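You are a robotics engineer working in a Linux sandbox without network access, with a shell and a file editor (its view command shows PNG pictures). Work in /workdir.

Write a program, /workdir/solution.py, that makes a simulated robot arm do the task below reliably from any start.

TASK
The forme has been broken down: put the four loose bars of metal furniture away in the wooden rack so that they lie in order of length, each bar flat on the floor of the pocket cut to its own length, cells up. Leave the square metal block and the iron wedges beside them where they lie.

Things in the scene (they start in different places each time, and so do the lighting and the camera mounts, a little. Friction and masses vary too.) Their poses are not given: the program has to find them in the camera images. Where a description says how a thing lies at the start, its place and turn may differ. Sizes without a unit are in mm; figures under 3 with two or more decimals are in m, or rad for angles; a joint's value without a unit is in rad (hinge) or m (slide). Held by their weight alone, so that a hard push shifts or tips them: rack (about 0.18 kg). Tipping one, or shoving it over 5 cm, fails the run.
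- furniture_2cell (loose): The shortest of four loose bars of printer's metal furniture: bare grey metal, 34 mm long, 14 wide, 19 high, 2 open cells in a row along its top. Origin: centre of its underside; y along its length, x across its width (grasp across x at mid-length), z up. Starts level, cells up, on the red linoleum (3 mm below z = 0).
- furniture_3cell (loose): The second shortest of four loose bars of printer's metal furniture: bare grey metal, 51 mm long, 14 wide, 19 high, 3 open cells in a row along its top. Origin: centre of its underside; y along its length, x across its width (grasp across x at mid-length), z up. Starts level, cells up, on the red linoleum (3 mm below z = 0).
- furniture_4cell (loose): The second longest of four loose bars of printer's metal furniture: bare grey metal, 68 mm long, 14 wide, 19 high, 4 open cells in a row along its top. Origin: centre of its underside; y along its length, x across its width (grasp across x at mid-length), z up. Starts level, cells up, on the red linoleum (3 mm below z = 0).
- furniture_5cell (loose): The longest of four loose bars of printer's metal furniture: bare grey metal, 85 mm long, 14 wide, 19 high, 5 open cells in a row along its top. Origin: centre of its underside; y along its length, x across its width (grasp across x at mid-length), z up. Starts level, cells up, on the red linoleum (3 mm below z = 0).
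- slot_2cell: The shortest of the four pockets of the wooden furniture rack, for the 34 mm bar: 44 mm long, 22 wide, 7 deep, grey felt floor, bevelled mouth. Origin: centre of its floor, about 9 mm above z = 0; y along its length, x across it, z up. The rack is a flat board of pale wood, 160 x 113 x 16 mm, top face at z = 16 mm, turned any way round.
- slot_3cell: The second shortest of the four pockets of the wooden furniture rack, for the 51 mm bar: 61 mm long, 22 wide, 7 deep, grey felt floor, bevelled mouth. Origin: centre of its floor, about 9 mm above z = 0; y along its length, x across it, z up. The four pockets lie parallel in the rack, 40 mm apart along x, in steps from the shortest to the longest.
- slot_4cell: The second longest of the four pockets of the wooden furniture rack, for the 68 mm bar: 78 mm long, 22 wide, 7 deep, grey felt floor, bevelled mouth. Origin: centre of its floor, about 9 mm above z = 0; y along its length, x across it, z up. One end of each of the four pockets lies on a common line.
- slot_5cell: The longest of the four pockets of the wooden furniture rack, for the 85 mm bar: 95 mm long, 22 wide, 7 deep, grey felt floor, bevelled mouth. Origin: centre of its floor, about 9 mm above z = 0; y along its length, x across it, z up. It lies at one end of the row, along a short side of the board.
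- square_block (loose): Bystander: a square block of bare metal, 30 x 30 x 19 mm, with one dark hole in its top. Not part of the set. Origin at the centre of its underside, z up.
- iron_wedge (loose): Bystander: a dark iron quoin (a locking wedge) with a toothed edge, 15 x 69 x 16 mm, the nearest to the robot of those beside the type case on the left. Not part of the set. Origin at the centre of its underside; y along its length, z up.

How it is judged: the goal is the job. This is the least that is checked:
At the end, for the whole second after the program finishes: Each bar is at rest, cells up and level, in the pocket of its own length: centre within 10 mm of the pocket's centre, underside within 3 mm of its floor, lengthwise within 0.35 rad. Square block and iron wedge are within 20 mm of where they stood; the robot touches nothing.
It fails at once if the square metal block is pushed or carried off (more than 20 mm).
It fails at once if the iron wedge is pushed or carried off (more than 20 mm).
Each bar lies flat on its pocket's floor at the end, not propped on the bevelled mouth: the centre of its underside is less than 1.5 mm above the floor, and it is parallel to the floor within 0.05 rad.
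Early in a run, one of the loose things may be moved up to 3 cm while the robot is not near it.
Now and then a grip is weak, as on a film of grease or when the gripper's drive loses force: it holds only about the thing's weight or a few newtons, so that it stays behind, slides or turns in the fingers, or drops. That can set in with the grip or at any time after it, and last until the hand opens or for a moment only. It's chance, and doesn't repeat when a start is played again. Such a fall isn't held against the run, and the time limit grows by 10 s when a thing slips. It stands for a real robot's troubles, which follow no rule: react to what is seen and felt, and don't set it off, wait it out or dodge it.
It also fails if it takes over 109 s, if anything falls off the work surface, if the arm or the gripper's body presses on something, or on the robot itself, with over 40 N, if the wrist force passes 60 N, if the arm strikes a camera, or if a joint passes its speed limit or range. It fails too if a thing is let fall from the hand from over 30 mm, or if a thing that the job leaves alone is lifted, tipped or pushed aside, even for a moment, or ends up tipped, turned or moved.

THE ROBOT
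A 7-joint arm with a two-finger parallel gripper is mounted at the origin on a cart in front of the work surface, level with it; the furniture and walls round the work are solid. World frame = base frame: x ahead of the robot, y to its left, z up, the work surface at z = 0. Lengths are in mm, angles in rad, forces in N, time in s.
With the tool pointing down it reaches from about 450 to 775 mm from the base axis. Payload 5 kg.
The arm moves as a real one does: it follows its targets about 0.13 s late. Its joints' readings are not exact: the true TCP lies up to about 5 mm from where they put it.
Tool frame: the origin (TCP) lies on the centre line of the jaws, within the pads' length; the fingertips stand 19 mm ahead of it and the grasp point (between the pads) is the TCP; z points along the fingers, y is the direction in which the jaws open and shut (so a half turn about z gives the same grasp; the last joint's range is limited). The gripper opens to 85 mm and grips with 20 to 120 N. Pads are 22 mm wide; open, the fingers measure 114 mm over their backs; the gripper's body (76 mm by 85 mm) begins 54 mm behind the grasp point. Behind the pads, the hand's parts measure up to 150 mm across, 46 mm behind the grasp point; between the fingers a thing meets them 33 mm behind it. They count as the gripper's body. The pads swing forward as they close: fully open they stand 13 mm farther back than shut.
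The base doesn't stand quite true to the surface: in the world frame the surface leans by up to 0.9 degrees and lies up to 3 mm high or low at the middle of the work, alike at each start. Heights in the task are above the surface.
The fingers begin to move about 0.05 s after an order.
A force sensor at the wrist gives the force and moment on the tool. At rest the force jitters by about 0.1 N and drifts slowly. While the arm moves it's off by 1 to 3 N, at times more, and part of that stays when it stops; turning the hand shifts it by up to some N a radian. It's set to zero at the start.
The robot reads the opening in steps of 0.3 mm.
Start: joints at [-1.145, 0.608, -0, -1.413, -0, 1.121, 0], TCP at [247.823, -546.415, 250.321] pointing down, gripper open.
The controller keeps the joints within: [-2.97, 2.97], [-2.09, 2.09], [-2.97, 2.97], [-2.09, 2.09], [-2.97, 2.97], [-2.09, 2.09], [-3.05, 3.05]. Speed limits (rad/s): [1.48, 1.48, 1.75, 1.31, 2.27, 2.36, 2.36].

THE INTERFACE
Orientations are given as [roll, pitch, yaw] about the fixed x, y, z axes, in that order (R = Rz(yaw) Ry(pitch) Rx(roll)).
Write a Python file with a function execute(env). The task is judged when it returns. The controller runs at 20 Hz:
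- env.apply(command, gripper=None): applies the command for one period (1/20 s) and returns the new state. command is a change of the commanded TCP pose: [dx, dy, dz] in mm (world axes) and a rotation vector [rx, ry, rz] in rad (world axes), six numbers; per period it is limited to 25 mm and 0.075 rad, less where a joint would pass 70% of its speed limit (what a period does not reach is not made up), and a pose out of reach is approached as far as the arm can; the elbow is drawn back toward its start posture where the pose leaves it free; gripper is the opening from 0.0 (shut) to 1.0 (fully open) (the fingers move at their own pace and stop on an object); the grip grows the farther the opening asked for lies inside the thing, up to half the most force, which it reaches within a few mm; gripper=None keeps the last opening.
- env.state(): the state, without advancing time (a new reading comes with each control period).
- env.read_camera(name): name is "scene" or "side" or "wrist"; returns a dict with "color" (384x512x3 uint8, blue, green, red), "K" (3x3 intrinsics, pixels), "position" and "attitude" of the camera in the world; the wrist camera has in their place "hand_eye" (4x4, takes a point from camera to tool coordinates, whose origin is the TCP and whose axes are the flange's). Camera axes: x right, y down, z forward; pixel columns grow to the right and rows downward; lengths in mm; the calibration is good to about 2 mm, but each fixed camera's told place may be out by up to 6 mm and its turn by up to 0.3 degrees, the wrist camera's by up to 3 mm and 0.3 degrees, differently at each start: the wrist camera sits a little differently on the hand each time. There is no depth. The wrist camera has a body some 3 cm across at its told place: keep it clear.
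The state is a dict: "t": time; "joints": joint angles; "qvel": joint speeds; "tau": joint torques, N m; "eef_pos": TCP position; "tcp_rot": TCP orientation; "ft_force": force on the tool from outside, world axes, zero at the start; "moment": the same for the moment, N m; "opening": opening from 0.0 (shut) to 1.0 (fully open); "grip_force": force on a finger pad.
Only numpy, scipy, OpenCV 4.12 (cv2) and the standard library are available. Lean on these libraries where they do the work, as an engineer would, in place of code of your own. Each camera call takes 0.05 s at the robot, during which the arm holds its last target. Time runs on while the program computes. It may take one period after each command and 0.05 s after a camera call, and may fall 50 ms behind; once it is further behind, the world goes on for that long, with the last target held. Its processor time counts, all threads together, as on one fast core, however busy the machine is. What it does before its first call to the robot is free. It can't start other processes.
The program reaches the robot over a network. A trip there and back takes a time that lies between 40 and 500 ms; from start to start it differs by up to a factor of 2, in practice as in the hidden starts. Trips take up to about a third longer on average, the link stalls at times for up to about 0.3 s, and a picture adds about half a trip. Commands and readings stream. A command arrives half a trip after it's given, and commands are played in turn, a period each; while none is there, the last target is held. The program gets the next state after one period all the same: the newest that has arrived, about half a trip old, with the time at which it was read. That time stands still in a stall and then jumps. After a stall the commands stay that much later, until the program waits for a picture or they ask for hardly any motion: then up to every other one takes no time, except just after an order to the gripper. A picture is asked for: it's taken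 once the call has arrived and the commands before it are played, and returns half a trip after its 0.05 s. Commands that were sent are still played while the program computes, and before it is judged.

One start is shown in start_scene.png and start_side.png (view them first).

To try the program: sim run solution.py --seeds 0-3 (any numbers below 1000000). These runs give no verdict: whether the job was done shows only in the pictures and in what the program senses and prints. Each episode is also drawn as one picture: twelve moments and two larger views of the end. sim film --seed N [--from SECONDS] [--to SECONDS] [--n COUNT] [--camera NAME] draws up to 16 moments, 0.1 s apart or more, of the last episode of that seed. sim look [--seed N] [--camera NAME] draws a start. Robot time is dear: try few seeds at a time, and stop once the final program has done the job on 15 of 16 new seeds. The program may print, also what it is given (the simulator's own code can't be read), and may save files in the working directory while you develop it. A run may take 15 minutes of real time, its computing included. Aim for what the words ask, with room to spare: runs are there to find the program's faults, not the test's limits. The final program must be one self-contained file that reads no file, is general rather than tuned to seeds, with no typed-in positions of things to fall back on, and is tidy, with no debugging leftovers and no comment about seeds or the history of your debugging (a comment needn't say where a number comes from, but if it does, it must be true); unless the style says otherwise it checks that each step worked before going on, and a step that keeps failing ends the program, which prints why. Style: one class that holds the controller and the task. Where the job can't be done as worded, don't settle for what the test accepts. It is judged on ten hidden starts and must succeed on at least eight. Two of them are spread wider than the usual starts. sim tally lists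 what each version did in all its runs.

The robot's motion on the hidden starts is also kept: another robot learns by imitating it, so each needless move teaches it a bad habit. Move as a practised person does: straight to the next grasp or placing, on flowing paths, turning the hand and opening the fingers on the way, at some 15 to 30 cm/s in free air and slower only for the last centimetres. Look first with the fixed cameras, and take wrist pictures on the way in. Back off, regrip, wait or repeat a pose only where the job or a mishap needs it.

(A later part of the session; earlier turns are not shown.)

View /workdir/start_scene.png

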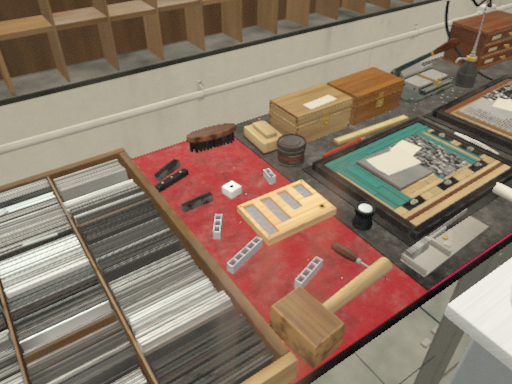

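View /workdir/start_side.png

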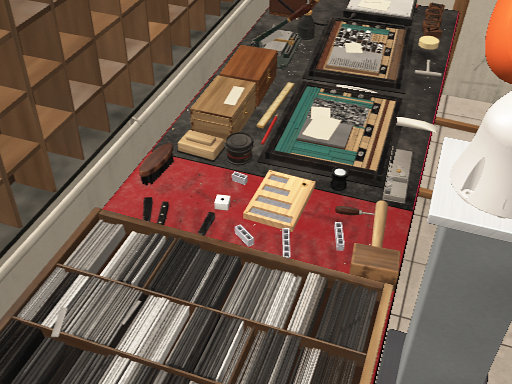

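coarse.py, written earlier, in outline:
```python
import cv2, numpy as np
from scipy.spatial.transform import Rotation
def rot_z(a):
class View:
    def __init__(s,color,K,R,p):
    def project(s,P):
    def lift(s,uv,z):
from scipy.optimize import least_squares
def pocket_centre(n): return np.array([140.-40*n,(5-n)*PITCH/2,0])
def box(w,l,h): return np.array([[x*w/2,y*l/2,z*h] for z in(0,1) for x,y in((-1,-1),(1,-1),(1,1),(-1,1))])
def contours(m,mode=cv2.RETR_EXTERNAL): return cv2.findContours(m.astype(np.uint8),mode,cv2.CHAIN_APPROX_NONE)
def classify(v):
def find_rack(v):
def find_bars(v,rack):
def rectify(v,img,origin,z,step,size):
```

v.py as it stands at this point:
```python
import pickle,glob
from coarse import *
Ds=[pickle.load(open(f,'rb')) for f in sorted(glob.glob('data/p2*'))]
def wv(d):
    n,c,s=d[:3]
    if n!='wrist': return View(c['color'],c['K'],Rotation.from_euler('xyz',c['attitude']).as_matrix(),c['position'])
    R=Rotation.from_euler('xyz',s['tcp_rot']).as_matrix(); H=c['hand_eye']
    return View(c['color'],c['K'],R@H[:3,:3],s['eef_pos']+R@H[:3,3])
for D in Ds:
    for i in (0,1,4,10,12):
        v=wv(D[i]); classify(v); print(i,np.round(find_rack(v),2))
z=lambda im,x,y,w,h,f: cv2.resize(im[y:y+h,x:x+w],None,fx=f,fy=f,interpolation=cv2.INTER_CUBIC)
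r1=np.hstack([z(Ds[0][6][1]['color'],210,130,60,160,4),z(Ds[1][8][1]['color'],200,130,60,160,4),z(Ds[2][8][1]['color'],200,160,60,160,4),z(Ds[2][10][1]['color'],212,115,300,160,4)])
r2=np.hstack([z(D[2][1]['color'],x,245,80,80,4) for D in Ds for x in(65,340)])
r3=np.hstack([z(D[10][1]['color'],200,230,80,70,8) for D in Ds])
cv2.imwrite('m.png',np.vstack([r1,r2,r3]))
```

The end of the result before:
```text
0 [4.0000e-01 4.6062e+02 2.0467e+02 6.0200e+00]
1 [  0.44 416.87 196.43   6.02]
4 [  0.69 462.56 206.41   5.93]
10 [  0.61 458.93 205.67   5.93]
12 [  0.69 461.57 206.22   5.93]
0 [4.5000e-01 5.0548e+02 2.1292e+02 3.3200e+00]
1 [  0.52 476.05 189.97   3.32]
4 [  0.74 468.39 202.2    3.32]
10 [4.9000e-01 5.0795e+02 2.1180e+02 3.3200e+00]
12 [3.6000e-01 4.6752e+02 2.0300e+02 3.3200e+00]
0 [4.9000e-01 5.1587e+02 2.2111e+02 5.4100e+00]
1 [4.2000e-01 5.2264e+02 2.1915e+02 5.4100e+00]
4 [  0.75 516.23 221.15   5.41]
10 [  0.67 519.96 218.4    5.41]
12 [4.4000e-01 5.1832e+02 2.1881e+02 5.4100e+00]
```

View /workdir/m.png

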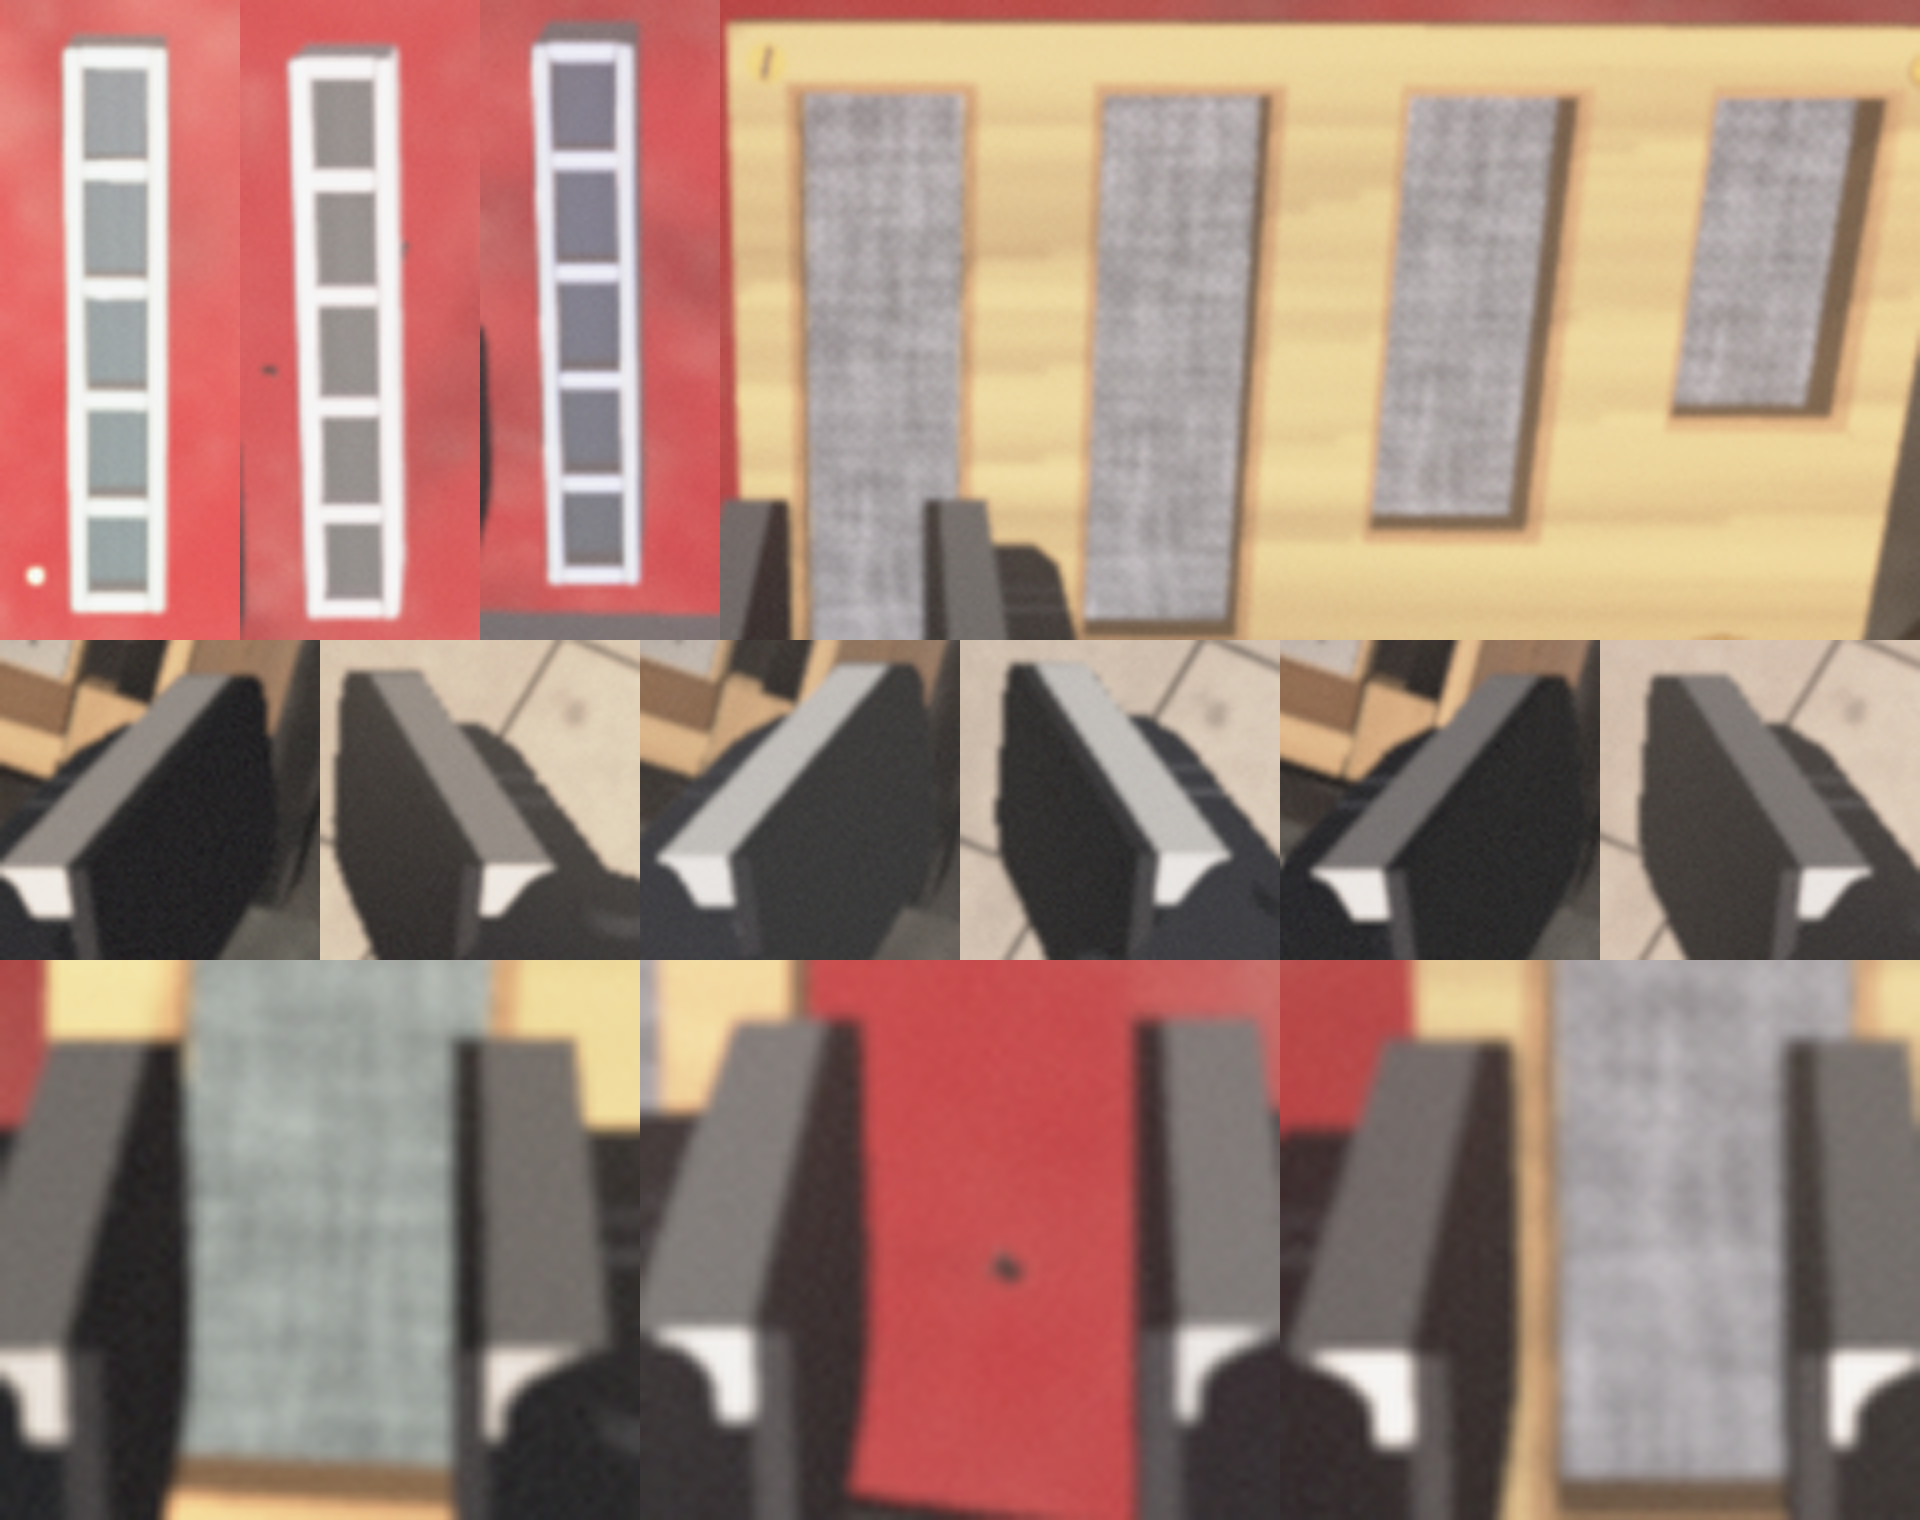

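```bash
cd /workdir; mkdir -p looks; for s in $(seq 0 39); do f=$(sim look --seed $s --camera wrist | cut -d' ' -f2); cp $f looks/w$s.png; done; for s in $(seq 0 29); do f=$(sim look --seed $s --camera side | cut -d' ' -f2); cp $f looks/s$s.png; done
cat > v.py <<'E'
import pickle,glob
from coarse import *
np.set_printoptions(precision=2,suppress=True,linewidth=200)
def marks(color):
    g=color.min(2); out=[]
    for (u,v),side in(((88,313),1),((387,313),-1)):
        roi=cv2.resize(g[v-18:v+18,u-24:u+24],None,fx=4,fy=4)
        m=roi>(int(roi.max())+np.median(roi))/2
        _,lab=cv2.connectedComponents(m.astype('u1'))
        r,c=np.nonzero(lab==lab.flat[roi.argmax()])
        low=c[(r>r.max()-20)]
        out.append([u-24+((low.max() if side>0 else low.min())+.5)/4-.5,v-18+(r.max()+.5)/4-.5])
    return np.array(out)
M=np.array([marks(cv2.imread(f'looks/w{s}.png')).ravel() for s in range(40)])
print(np.c_[M,M[:,2]-M[:,0],M[:,3]-M[:,1]]); print(M.mean(0),np.median(M,0),M.std(0))
for f in sorted(glob.glob('data/p2*')):
    D=pickle.load(open(f,'rb'))
    for i in range(3,13,2):
        a,b=[cv2.cvtColor(D[j][1]['color'],6) for j in(i,i+1)]
        m=np.zeros_like(a); m[20:220,20:-20]=1
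        p=cv2.goodFeaturesToTrack(b,60,.02,8,mask=m); q,_,_=cv2.calcOpticalFlowPyrLK(b,a,p,None)
        def wv(s):
            c=D[i][1];R=Rotation.from_euler('xyz',s['tcp_rot']).as_matrix(); H=c['hand_eye']
            return View(c['color'],c['K'],R@H[:3,:3],s['eef_pos']+R@H[:3,3])
        P=wv(D[i+1][2]).lift(p[:,0],10)
        print(np.median(q-p,0)[0],'after',np.median(wv(D[i][2]).project(P)-p[:,0],0),'before',np.median(wv(D[i][3]).project(P)-p[:,0],0),D[i][2]['t']-D[i][3]['t'])
E
python3 v.py
```

```text
[[ 92.38 316.38 390.12 315.12 297.75  -1.25]
 [ 82.62 313.88 379.62 313.38 297.    -0.5 ]
 [ 92.88 314.62 386.12 315.38 293.25   0.75]
 [ 88.12 311.38 388.12 310.88 300.    -0.5 ]
 [ 93.12 303.62 383.38 302.62 290.25  -1.  ]
 [ 93.62 300.62 387.38 301.38 293.75   0.75]
 [ 89.62 314.38 391.62 313.62 302.    -0.75]
 [ 85.88 311.38 383.38 310.62 297.5   -0.75]
 [ 85.62 312.12 382.88 313.12 297.25   1.  ]
 [ 92.62 311.38 390.88 311.62 298.25   0.25]
 [ 86.38 312.12 377.88 311.12 291.5   -1.  ]
 [ 94.62 313.62 386.62 314.38 292.     0.75]
 [ 85.88 310.38 387.88 310.38 302.     0.  ]
 [ 92.62 312.12 392.38 312.88 299.75   0.75]
 [ 91.88 314.38 388.88 313.88 297.    -0.5 ]
 [ 77.62 311.62 379.12 311.38 301.5   -0.25]
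 [ 85.88 316.62 385.62 317.12 299.75   0.5 ]
 [ 84.12 307.38 387.12 308.38 303.     1.  ]
 [ 88.62 318.12 389.38 318.88 300.75   0.75]
 [ 84.88 311.62 380.62 312.38 295.75   0.75]
 [ 87.88 311.12 388.38 310.38 300.5   -0.75]
 [ 88.38 308.12 387.12 308.38 298.75   0.25]
 [ 92.88 311.38 385.38 310.62 292.5   -0.75]
 [ 87.12 315.62 389.62 316.12 302.5    0.5 ]
 [ 83.38 301.88 377.62 300.88 294.25  -1.  ]
 [ 83.88 314.62 379.88 313.62 296.    -1.  ]
 [ 87.88 317.38 384.12 317.88 296.25   0.5 ]
 [ 96.62 306.88 390.38 307.12 293.75   0.25]
 [ 86.62 303.62 380.62 303.88 294.     0.25]
 [ 88.88 317.88 388.12 316.38 299.25  -1.5 ]
 [ 92.38 312.62 384.62 311.88 292.25  -0.75]
 [ 95.88 304.62 393.88 306.12 298.     1.5 ]
 [ 86.88 310.88 386.38 311.62 299.5    0.75]
 [ 89.62 300.12 387.12 300.88 297.5    0.75]
 [ 85.88 315.62 381.38 315.62 295.5    0.  ]
 [ 95.62 311.62 384.88 310.62 289.25  -1.  ]
 [ 95.62 306.62 388.12 306.38 292.5   -0.25]
 [ 90.62 308.38 380.88 308.62 290.25   0.25]
 [ 91.12 315.12 388.38 315.62 297.25   0.5 ]
 [ 93.88 306.38 390.38 305.88 296.5   -0.5 ]]
[ 89.25 310.96 385.91 310.93] [ 88.75 311.62 386.88 311.5 ] [4.25 4.68 4.12 4.63]
[-2.19  3.03] after [-0.7   0.91] before [-4.77  6.44] 0.15830000000000055
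[-0.96 -0.08] after [-0.23 -0.  ] before [-1.66 -0.12] 0.14170000000000016
[15.3  -3.36] after [ 5.54 -1.41] before [29.5  -5.61] 0.1333000000000002
[-14.15   3.2 ] after [-4.29  0.95] before [-25.11   6.05] 0.14170000000000016
[0.04 0.99] after [-0.    0.32] before [-0.24  2.28] 0.17499999999999716
[-2.34  2.76] after [-0.66  0.74] before [-14.38  17.12] 0.3167
[-1.29 -1.13] after [-0.4  -0.38] before [-3.29 -2.92] 0.1750000000000007
[ 4.02 -5.43] after [ 1.22 -1.66] before [ 10.25 -12.04] 0.16670000000000051
[-3.71  2.16] after [-1.21  0.64] before [-8.81  5.07] 0.1750000000000007
[ 1.05 -0.29] after [ 0.33 -0.06] before [ 3.02 -0.62] 0.19159999999999755
[-2.21  2.86] after [-0.72  0.86] before [-4.85  6.39] 0.15840000000000032
[-2.54 -1.3 ] after [-0.67 -0.37] before [-4.97 -2.68] 0.15830000000000055
[4.24 2.78] after [1.28 0.96] before [8.72 6.23] 0.15830000000000055
[ 4.24 -1.13] after [ 1.25 -0.39] before [ 9.29 -2.39] 0.15840000000000032
[ 5.73 -1.18] after [ 1.66 -0.41] before [12.04 -2.48] 0.15830000000000055
```

```bash
cd /workdir; cat > vision.py <<'E'
"""Put four bars of printer's furniture away in the pockets of their rack.

The fixed cameras give a rough map. One wrist picture on the way in to each bar, and one on the way in to each
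pocket, are fitted with models of the things to get the last millimetres; touch finds the pocket's floor.

Units are mm, rad, N and s. Poses are 4x4 matrices. The frames of a bar, of the rack and of the hand all have
x along the bars and z up (the hand's frame is the tool frame turned half round its x axis).
"""
from types import SimpleNamespace

import cv2
import numpy as np
from scipy.optimize import least_squares, linear_sum_assignment
from scipy.spatial.transform import Rotation

cv2.setNumThreads(1)

# The things. A bar is named by its number of cells.
BARS = (2, 3, 4, 5)
CELL, WALL, BAR_W, BAR_H = 17.0, 2.4, 14.0, 19.0
BLOCK = (30.0, 30.0, 19.0)
RACK = (113.0, 160.0, 16.0)
POCKET_W, POCKET_PITCH, POCKET_PLAY = 22.0, 40.0, 10.0
MAT_Z, FLOOR_Z, BEVEL_Z = -3.0, 9.0, 14.0

# The hand.
FLIP = np.diag([1.0, -1.0, -1.0, 1.0])
FULL_GAP, PAD_W, FINGER_T, TIP = 85.0, 22.0, 14.5, 19.0
PAD_HEELS = np.array([[7.0, -44.0, -31.7], [7.0, 44.0, -31.7]])  # bright corners of the open pads, tool frame


# ---------------------------------------------------------------- geometry

def pose(x=0.0, y=0.0, z=0.0, roll=0.0, pitch=0.0, yaw=0.0):
    T = np.eye(4)
    T[:3, :3] = Rotation.from_euler("xyz", [roll, pitch, yaw]).as_matrix()
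    T[:3, 3] = x, y, z
    return T


def coords(T):
    """The inverse of pose()."""
    return np.r_[T[:3, 3], Rotation.from_matrix(T[:3, :3]).as_euler("xyz")]


def carry(T, points):
    return points @ T[:3, :3].T + T[:3, 3]


def local(T, points):
    return (points - T[:3, 3]) @ T[:3, :3]


def box(length, width, height):
    """Corners of a box that stands on its origin, the lower four first."""
    return np.array([[x * length / 2, y * width / 2, z * height]
                     for z in (0, 1) for x, y in ((-1, -1), (1, -1), (1, 1), (-1, 1))])


def bar_box(n):
    return box(n * CELL, BAR_W, BAR_H)


def cell_spans(n):
    """Where each cell of a bar begins and ends along it."""
    walls = (np.arange(n + 1) - n / 2) * CELL
    walls[[0, -1]] += WALL / 2, -WALL / 2
    return np.c_[walls[:-1] + WALL / 2, walls[1:] - WALL / 2]


def pocket(n):
    """Pose of a pocket's floor in the rack."""
    return pose((5 - n) * CELL / 2, (n - 3.5) * POCKET_PITCH, FLOOR_Z)


def pocket_box(n):
    return carry(pocket(n), box(n * CELL + POCKET_PLAY, POCKET_W, BEVEL_Z - FLOOR_Z))


# ---------------------------------------------------------------- pictures

def make_view(shot, camera):
    """A picture with its camera's pose and the colour measures that tell linoleum, wood and metal apart."""
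    b, g, r = cv2.split(cv2.GaussianBlur(shot["color"].astype(np.float32), (3, 3), 0.6))
    total = b + g + r + 20
    view = SimpleNamespace(K=np.asarray(shot["K"]), camera=camera, eye=camera[:3, 3], red=(r - g) / total,
                           yellow=(g - b) / total, light=np.minimum(np.minimum(b, g), r),
                           hidden=np.zeros(b.shape, np.uint8))
    view.mat = (view.red > 0.17) & (view.yellow < 0.06)
    sample = view.mat[::4, ::4] if view.mat[::4, ::4].sum() > 100 else slice(None)
    neutral, dim = np.median(view.yellow[::4, ::4][sample]), np.median(view.light[::4, ::4][sample])
    view.wood = (view.yellow > neutral + 0.04) & (view.red < 0.17)
    view.metal = (view.red < 0.15) & ~view.wood & (view.light > 1.4 * dim)
    return view


def project(view, points):
    p = local(view.camera, points) @ view.K.T
    return p[..., :2] / p[..., 2:]


def rays(view, pixels):
    return np.c_[pixels, np.ones(len(pixels))] @ np.linalg.inv(view.K).T @ view.camera[:3, :3].T


def lift(view, pixels, z):
    """The points at height z that the pixels show."""
    d = rays(view, pixels)
    return view.eye + d * (z - view.eye[2]) / d[:, 2:]


def lookup(image, pixels, outside=0):
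    """The image's values at the pixels."""
    at = np.float32(pixels).reshape(1, -1, 2)
    image = image.view(np.uint8) if image.dtype == bool else image
    return cv2.remap(image, at, None, cv2.INTER_LINEAR, borderValue=outside).reshape(pixels.shape[:-1])


def paint(image, pixels, value=1):
    """Fill the convex hull of the pixels."""
    return cv2.fillConvexPoly(image, cv2.convexHull(np.int32(np.round(pixels * 8))), value, shift=3)


def blobs(mask):
    return cv2.findContours(np.uint8(mask), cv2.RETR_EXTERNAL, cv2.CHAIN_APPROX_SIMPLE)[0]


def from_above(view, image, corner, z, step, size):
    """The image as a map of the plane at height z, with columns along x and rows along y."""
    grid = np.c_[[step, 0, 0], [0, step, 0], np.r_[corner, z] - view.eye]
    return cv2.warpPerspective(image, view.K @ view.camera[:3, :3].T @ grid, tuple(map(int, size)),
                               flags=cv2.INTER_LINEAR | cv2.WARP_INVERSE_MAP)


def mat_outline(view):
    """Pixels of the convex outline of the red linoleum."""
    parts = blobs(cv2.morphologyEx(np.uint8(view.mat), cv2.MORPH_OPEN, np.ones((5, 5))))
    if not parts:
        raise RuntimeError("the red linoleum is not in sight")
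    largest = max(map(cv2.contourArea, parts))
    return cv2.convexHull(np.vstack([c for c in parts if cv2.contourArea(c) >= 0.05 * largest]))[:, 0]


# ---------------------------------------------------------------- fitting models to edges

def edge_samples(view, T, corners, spacing):
    """Points and directions, in rows of six, round the outline of a convex shape as the camera sees it."""
    ring = corners[cv2.convexHull(np.float32(project(view, carry(T, corners))), returnPoints=False)[:, 0]]
    rows = []
    for a, b in zip(ring, np.roll(ring, -1, 0)):
        length = np.linalg.norm(b - a)
        along = np.linspace(spacing, length - spacing, max(2, int(length / spacing) - 1))[:, None]
        direction = (b - a) / length
        rows.append(np.c_[a + along * direction, np.tile(direction, (len(along), 1))])
    return np.vstack(rows)


def wall_facing(view, T, samples):
    """How far the camera stands in front of the wall below each sample of a hollow's rim."""
    inward = np.cross(samples[:, 3:], [0, 0, 1])
    return ((local(T, view.eye) - samples[:, :3]) * inward).sum(1)


def find_edges(view, T, samples, image, least, reach):
    """Seek the image's steepest outward rise across each sample; gives points, pixels, normals and the count sought."""
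    at = project(view, carry(T, samples[:, :3]))
    along = project(view, carry(T, samples[:, :3] + samples[:, 3:])) - at
    normal = along[:, ::-1] * [1, -1] / (np.linalg.norm(along, axis=1, keepdims=True) + 1e-9)
    line = at[:, None] + np.arange(-reach - 2, reach + 3)[:, None] * normal[:, None]
    profile = lookup(image, line)
    rise = profile[:, 2:] - profile[:, :-2]
    peak = rise[:, 1:-1].argmax(1) + 1
    before, top, after = (rise[np.arange(len(at)), peak + k] for k in (-1, 0, 1))
    offset = peak - reach - 1 + (after - before) / np.maximum(4 * top - 2 * (before + after), 1e-6)
    visible = ~lookup(view.hidden, line, outside=1).any(1)
    found = visible & (top > least) & (top >= before) & (top >= after)
    return samples[found, :3], (at + offset[:, None] * normal)[found], normal[found], visible.sum()


def fit_edges(view, T, edges, slack, reaches):
    """Refine a pose so that the model's edges lie on the picture's.

    edges holds (samples, image, least rise) for each kind of edge, and slack says how freely each of the pose's six
    coordinates may change. Each kind gets an offset of its own, since blur makes bright things look larger.
    Returns the pose and the share of the visible samples that agree with it.
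    """
    change, spread = np.zeros(6 + len(edges)), np.r_[slack, np.full(len(edges), 0.5)]

    def changed(c):
        step = np.eye(4)
        step[:3, :3], step[:3, 3] = cv2.Rodrigues(c[3:6])[0], c[:3]
        return T @ step

    def misses(c):
        return ((project(view, carry(changed(c), points)) - pixels) * normals).sum(1) + c[6 + kind]

    def residuals(c):
        miss = misses(c)
        return np.r_[np.sign(miss) * np.sqrt(np.log1p((4 * miss / reach) ** 2)), c / spread]

    for reach in reaches:
        points, pixels, normals, sought = zip(*(find_edges(view, changed(change), *e, reach) for e in edges))
        kind = np.repeat(np.arange(len(edges)), list(map(len, points)))
        if len(kind) < 15:
            return T, 0.0
        points, pixels, normals = np.vstack(points), np.vstack(pixels), np.vstack(normals)
        change = least_squares(residuals, change, method="lm", ftol=1e-3).x
    return changed(change), (abs(misses(change)) < 0.8).sum() / sum(sought)


# ---------------------------------------------------------------- the rack

def match_rack(view, low, high, yaws, z=0.0):
    """The best match (pose, score) of the rack's wood, with its centre between two corners of the table."""
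    step, half = 3.0, 42
    corner = low - half * step
    wood = np.where(view.hidden, 0, 2 * view.wood - 1).astype(np.float32)
    top = z + RACK[2]
    chart = from_above(view, cv2.blur(wood, (2, 2)), corner, top, step, (high - low) / step + 2 * half + 1)
    middle = (low + high) / 2
    slant = (middle - view.eye[:2]) / (view.eye[2] - top)
    shapes = np.array([box(*RACK)] + [pocket_box(n) for n in BARS])
    best = None, -np.inf
    for yaw in yaws:
        turned = carry(pose(yaw=yaw), shapes)
        board, *pockets = (turned[..., :2] + (turned[..., 2:] - RACK[2]) * slant) / step + half
        template = paint(np.zeros((2 * half + 1,) * 2, np.float32), board)
        template = 2 * template - cv2.dilate(template, np.ones((7, 7)))
        for p in pockets:
            template -= 2 * paint(np.zeros_like(template), p[:4]) * paint(np.zeros_like(template), p[4:])
        _, score, _, at = cv2.minMaxLoc(cv2.matchTemplate(chart, template / abs(template).sum(), cv2.TM_CCORR))
        if score > best[1]:
            best = pose(*(low + step * np.array(at)), z, yaw=yaw), score
    return best


def fit_rack(view, T):
    """Refine the rack's pose by its outline and the borders of the felt."""
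    felt = np.vstack([edge_samples(view, T, pocket_box(n)[4:], 4.0) for n in BARS])
    felt[wall_facing(view, T, felt) > 0, 2] = FLOOR_Z
    edges = [(felt, view.yellow, 0.03), (edge_samples(view, T, box(*RACK), 4.0), -view.yellow, 0.03)]
    return fit_edges(view, T, edges, [10, 10, 5, 0.004, 0.004, 0.1], (8, 4, 2))


# ---------------------------------------------------------------- the bars

def spot_metal(view, rack):
    """Rough poses from afar: for each patch of metal on the linoleum, the (misfit, pose) as each bar and as the block."""
    outline = mat_outline(view)
    angles = np.arange(24) * np.pi / 12
    directions = np.array([np.cos(angles), np.sin(angles)])
    yaws = np.arange(60) * np.pi / 60
    turns = Rotation.from_euler("z", -yaws[:, None]).as_matrix()
    shapes = [bar_box(n) @ turns for n in BARS] + [box(*BLOCK) @ turns]
    metal = cv2.drawContours(np.zeros_like(view.hidden), blobs(view.metal), -1, 1, cv2.FILLED)
    patches = []
    for blob in blobs(cv2.morphologyEx(metal, cv2.MORPH_OPEN, np.ones((3, 3)))):
        middle = (blob.max(0) + blob.min(0)) / 2
        if cv2.contourArea(blob) < 30 or cv2.pointPolygonTest(outline, middle[0].tolist(), True) < -4:
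            continue
        foot = np.r_[lift(view, middle, MAT_Z + BAR_H / 2)[0, :2], MAT_Z]
        if (2 * abs(local(rack, foot)[:2]) < RACK[:2]).all():
            continue
        extent = (blob[:, 0] @ directions).max(0) + 0.5
        pixel = np.linalg.norm(foot - view.eye) / view.K[0, 0]
        misfits = [pixel * np.sqrt((((project(view, s + foot) @ directions).max(1) - extent) ** 2).mean(1))
                   for s in shapes]
        patches.append([(m.min(), pose(*foot, yaw=yaws[m.argmin()])) for m in misfits])
    return patches


def find_cell_rows(view):
    """Rows of dark cells within a bright rim, each as its cells' centre pixels from the top of the picture down."""
    smallest, largest = ((view.K[0, 0] / d) ** 2 * a for d, a in ((view.eye[2], 45), (105, 150)))
    light, rows = np.uint8(view.light), []
    for level in range(90, 245, 14):
        outlines, tree = cv2.findContours(np.uint8(light > level), cv2.RETR_CCOMP, cv2.CHAIN_APPROX_SIMPLE)
        rims = {}
        for i, hole in enumerate(outlines):
            if tree[0, i, 3] < 0 or not smallest < (area := cv2.contourArea(hole)) < largest:
                continue
            centre, sides, _ = cv2.minAreaRect(hole)
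            grey = view.red[int(centre[1]), int(centre[0])] < 0.1
            if grey and area > 0.72 * sides[0] * sides[1] and max(sides) < 2.6 * min(sides):
                rims.setdefault(tree[0, i, 3], []).append((*centre, np.sqrt(area)))
        for cells in map(np.array, rims.values()):
            near = np.linalg.norm(cells[:, None, :2] - cells[:, :2], axis=2) < 2.2 * np.minimum(cells[:, 2:], cells[:, 2])
            for member in np.unique(np.linalg.matrix_power(near, 4), axis=0):
                row = cells[member, :2]
                if len(row) in BARS:
                    _, spread, axes = np.linalg.svd(row - row.mean(0))
                    if spread[1] < 2.5:
                        rows.append((len(row), level, row[np.argsort(row @ axes[0] * np.copysign(1, axes[0, 1]))]))
    distinct = []
    for _, _, row in sorted(rows, key=lambda r: r[:2], reverse=True):
        if all(np.linalg.norm(row[:, None] - other, axis=2).min() > 6 for other in distinct):
            distinct.append(row)
    return distinct


def fit_bar(view, row, n):
    """Pose of the bar of n cells whose first cells are the row, or None if no such bar is there."""
    middles = cell_spans(n).mean(1)
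    first, last = (d / -d[2] for d in rays(view, row[[0, -1]]))
    depth = (middles[len(row) - 1] - middles[0]) / np.linalg.norm(last - first)
    T = pose(*(view.eye + depth * first), yaw=np.arctan2(*(last - first)[1::-1])) @ pose(-middles[0], 0, -BAR_H)
    cells = np.vstack([edge_samples(view, T, box(b - a, BAR_W - 2 * WALL, BAR_H)[4:] + [(a + b) / 2, 0, 0], 1.5)
                       for a, b in cell_spans(n)])
    edges = [(cells[wall_facing(view, T, cells) < 20], view.light, 15),
             (edge_samples(view, T, bar_box(n), 1.5), view.red + view.yellow, 0.05)]
    level, support = fit_edges(view, T, edges, [10, 10, 20, 0.002, 0.002, 0.2], (4, 2))
    tilted, _ = fit_edges(view, level, edges, [10, 10, 20, 0.05, 0.3, 0.2], (3, 2))
    return level, support, tilted, _


def whole_bar_seen(view, T, n):
    """False if more cells could lie out of sight beyond an end of the bar."""
    for end in (-1, 1):
        beyond = project(view, carry(T, box(CELL, BAR_W, BAR_H)[4:] + [end * (n + 1) * CELL / 2, 0, 0]))
        next_to = project(view, carry(T, np.array([[end * (n * CELL / 2 + 4), 0, BAR_H]])))
        if lookup(view.hidden, beyond, outside=1).any() and not lookup(view.mat | view.wood, next_to)[0]:
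            return False
    return True


def true_hand_eye(shot):
    """Correct the wrist camera's told place by where it sees the heels of the open pads."""
    told = np.array(shot["hand_eye"], float)
    view = make_view(shot, told)
    seen = []
    for (u, v), inner in zip(np.int32(project(view, PAD_HEELS)), (np.max, np.min)):
        patch = cv2.resize(view.light[v - 20:v + 16, u - 24:u + 24], None, fx=4, fy=4)
        _, labels = cv2.connectedComponents(np.uint8(patch > (patch.max() + np.median(patch)) / 2))
        rows, columns = np.nonzero(labels == labels.flat[patch.argmax()])
        corner = np.array([inner(columns[rows > rows.max() - 20]), rows.max()])
        seen.append((corner + 0.5) / 4 - 0.5 + [u - 24, v - 20])
    across = [np.eye(3) - np.outer(d, d) / (d @ d) for d in rays(view, np.array(seen))]
    eye = np.linalg.solve(sum(across), sum(a @ heel for a, heel in zip(across, PAD_HEELS)))
    if np.linalg.norm(eye - view.eye) < 6:
        told[:3, 3] = eye
    return told


def hide_hand(view, hand, gap):
    """Mark the pixels that the fingers, their links and the palm cover."""
    tip = -TIP + 13 * (gap / FULL_GAP) ** 2
    parts = [box(76, 85, 5) + [0, 0, 62]]
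    for side in (-1, 1):
        parts.append(box(PAD_W, FINGER_T, 50) + [0, side * (gap + FINGER_T) / 2, tip])
        parts.append(box(39, 60, 20) + [0, side * (gap / 2 + 32), 40])
    for part in parts[1:]:
        paint(view.hidden, project(view, carry(hand, part)))
    view.hidden[355:] = 1
E
cat > v.py <<'E'
import pickle,glob,time
from vision import *
np.set_printoptions(precision=3,suppress=True,linewidth=200)
Ds=[pickle.load(open(f,'rb')) for f in sorted(glob.glob('data/p2*'))]
out=[]
for D in Ds:
    HE=true_hand_eye(D[2][1]); print(HE[:3,3])
    for i in (0,1):
        c=D[i][1]; v=make_view(c,pose(*c['position'],*c['attitude'])); o=lift(v,mat_outline(v),-3)[:,:2]; t=time.time()
        R,s=match_rack(v,o.min(0)-40,o.max(0)+40,np.arange(48)*np.pi/24); R2,s2=fit_rack(v,R); print(coords(R),s,coords(R2),s2,time.time()-t)
    for i in (4,6,8,10,12):
        _,c,s,_=D[i]; tool=pose(*s['eef_pos'],*s['tcp_rot']); t=time.time(); v=make_view(c,tool@HE); hide_hand(v,tool@FLIP,s['opening']*85)
        im=c['color'].copy(); cv2.drawContours(im,blobs(v.hidden),-1,(255,255,0))
        if i in(4,10,12):
            q=coords(R); R1,s1=match_rack(v,q[:2]-18,q[:2]+18,q[5]+np.arange(-2,3)*.05); R2,s2=fit_rack(v,R1); print(' rack',i,coords(R2),round(s1,2),round(s2,2),round(time.time()-t,3))
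        t=time.time(); rows=find_cell_rows(v); t=time.time()-t
        for r in rows:
            t1=time.time();T,s1,T2,s2=fit_bar(v,r,len(r)); print('   bar',i,len(r),coords(T),round(s1,2),coords(T2)[2:5],round(s2,2),whole_bar_seen(v,T,len(r)),round(t,3),round(time.time()-t1,3))
            cv2.polylines(im,[np.int32(project(v,carry(T,bar_box(len(r))[4:]))*16)],1,(0,255,0),1,16,4)
        out.append(im)
cv2.imwrite('m.png',np.vstack([np.hstack(out[i:i+4]) for i in(0,5,10)]))
E
python3 v.py
```

View /workdir/m.png

```text
[  69.193    7.989 -122.484]
[460.615 201.671   0.      0.      0.      1.309] 0.7703044414520264 [461.938 200.713  -0.321   0.002   0.016   1.252] 0.9563758389261745 0.03531837463378906
[458.872 193.426   0.      0.      0.      1.309] 0.7448856830596924 [458.75  193.783  -0.378   0.001   0.014   1.252] 0.9563758389261745 0.033704280853271484
 rack 4 [460.861 204.79    5.465   0.001   0.006   1.253] 0.78 0.94 0.013
   bar 4 5 [364.686 330.412   1.618  -0.     -0.      1.563] 1.0 [ 2.705 -0.011  0.005] 0.99 True 0.004 0.008
   bar 4 2 [662.813 192.21   -3.68    0.      0.      0.828] 1.0 [-0.849  0.018  0.016] 1.0 True 0.004 0.007
   bar 4 2 [523.371 389.312  -0.197  -0.     -0.      0.489] 0.98 [-0.591 -0.02  -0.003] 0.97 False 0.004 0.007
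   bar 6 5 [364.698 328.255   1.259  -0.001  -0.001  -1.58 ] 1.0 [ 0.751 -0.007 -0.014] 1.0 True 0.004 0.009
   bar 6 2 [301.4   318.433   6.075  -0.001   0.001  -1.11 ] 0.93 [ 3.791 -0.048 -0.01 ] 0.98 False 0.004 0.009
   bar 8 2 [656.508 187.603  -6.02    0.     -0.     -2.313] 0.95 [-4.451  0.002 -0.031] 0.97 True 0.004 0.011
 rack 10 [459.701 204.101   4.792   0.004   0.02    1.254] 0.55 0.96 0.015
   bar 10 3 [365.653 311.159   7.01   -0.001  -0.     -1.582] 0.81 [ 1.902 -0.054 -0.002] 0.87 False 0.003 0.01
 rack 12 [460.064 204.466   4.314  -0.003   0.023   1.253] 0.71 0.95 0.014
[  67.744    5.817 -121.721]
[472.482 188.605   0.      0.      0.     -1.44 ] 0.7921335697174072 [470.31  190.978   2.913  -0.006  -0.015  -1.422] 0.9463087248322147 0.0338284969329834
[476.099 189.967   0.      0.      0.     -1.44 ] 0.7893872261047363 [476.586 192.993   3.186  -0.005  -0.012  -1.42 ] 0.9865771812080537 0.03308606147766113
 rack 4 [470.748 203.185   5.014  -0.005  -0.006  -1.426] 0.84 1.0 0.013
   bar 4 5 [655.406 296.361  -2.109   0.     -0.     -2.985] 1.0 [-0.088  0.016 -0.012] 1.0 True 0.005 0.009
   bar 4 4 [530.598 358.106  -0.649   0.     -0.      2.571] 0.99 [0.515 0.016 0.003] 0.98 True 0.005 0.008
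   bar 4 3 [419.31  394.791   1.088   0.      0.      0.83 ] 0.99 [ 2.202 -0.001  0.024] 0.99 True 0.005 0.008
   bar 4 2 [477.579 323.442   5.627   0.      0.      1.569] 0.98 [ 5.448  0.002 -0.   ] 0.98 True 0.005 0.008
   bar 6 4 [530.709 354.507  -1.046   0.     -0.001  -0.569] 1.0 [-1.223  0.004 -0.01 ] 1.0 True 0.005 0.009
   bar 6 3 [419.23  392.021   1.997  -0.001   0.001  -2.314] 1.0 [ 0.949 -0.017 -0.   ] 1.0 True 0.005 0.008
   bar 6 2 [476.671 321.706  -1.896   0.     -0.001  -1.576] 1.0 [-1.165 -0.    -0.015] 1.0 True 0.005 0.008
   bar 8 5 [652.278 293.748  -0.434   0.001  -0.001  -2.986] 1.0 [-0.356  0.007 -0.005] 1.0 True 0.004 0.009
 rack 10 [470.742 201.819   5.95   -0.004  -0.013  -1.427] 0.41 0.99 0.014
   bar 10 4 [646.111 291.583  -1.285  -0.     -0.      0.159] 0.96 [-1.401 -0.002 -0.002] 0.96 False 0.003 0.009
 rack 12 [469.844 202.963   3.998  -0.008  -0.02   -1.424] 0.5 1.0 0.014
[  69.387    5.218 -122.523]
[518.892 221.108   0.      0.      0.      0.654] 0.7582540512084961 [516.388 220.951   3.14   -0.008   0.009   0.698] 0.959731543624161 0.03404426574707031
[519.637 216.15    0.      0.      0.      0.654] 0.7748281955718994 [520.585 219.414   4.13   -0.007   0.011   0.695] 0.9731543624161074 0.03315329551696777
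 rack 4 [518.929 219.357   4.938  -0.006   0.004   0.695] 0.87 0.99 0.013
   bar 4 4 [651.069 243.812   4.919  -0.001  -0.      1.965] 1.0 [ 1.701 -0.037 -0.009] 1.0 True 0.005 0.008
   bar 4 4 [402.085 347.506   5.046   0.     -0.      0.413] 0.96 [3.173 0.042 0.028] 0.96 False 0.005 0.008
   bar 4 2 [339.079 393.816  -2.835  -0.     -0.      1.785] 1.0 [-2.198 -0.001 -0.004] 1.0 False 0.005 0.007
   bar 6 2 [340.835 388.95   -1.76    0.001  -0.     -1.357] 1.0 [-0.387  0.009 -0.011] 1.0 True 0.005 0.008
   bar 6 2 [334.036 317.735  13.696  -0.     -0.     -1.167] 0.9 [13.693 -0.024 -0.001] 0.91 False 0.005 0.008
   bar 8 5 [391.22  345.543   1.978   0.     -0.001  -2.725] 1.0 [ 1.136 -0.005 -0.013] 1.0 True 0.005 0.009
   bar 8 3 [331.504 318.119   4.27   -0.001   0.     -1.166] 0.91 [ 1.691 -0.051  0.019] 0.98 False 0.005 0.008
 rack 10 [517.166 219.701   4.276  -0.003   0.01    0.695] 0.57 0.95 0.014
   bar 10 5 [391.73  345.388   2.57   -0.     -0.     -2.729] 1.0 [ 1.602 -0.01  -0.012] 1.0 False 0.003 0.009
 rack 12 [517.573 219.274   4.258  -0.007   0.011   0.692] 0.45 0.99 0.014
   bar 12 4 [650.769 243.995   0.984   0.001   0.     -1.177] 0.98 [0.498 0.011 0.008] 0.98 True 0.004 0.009
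```

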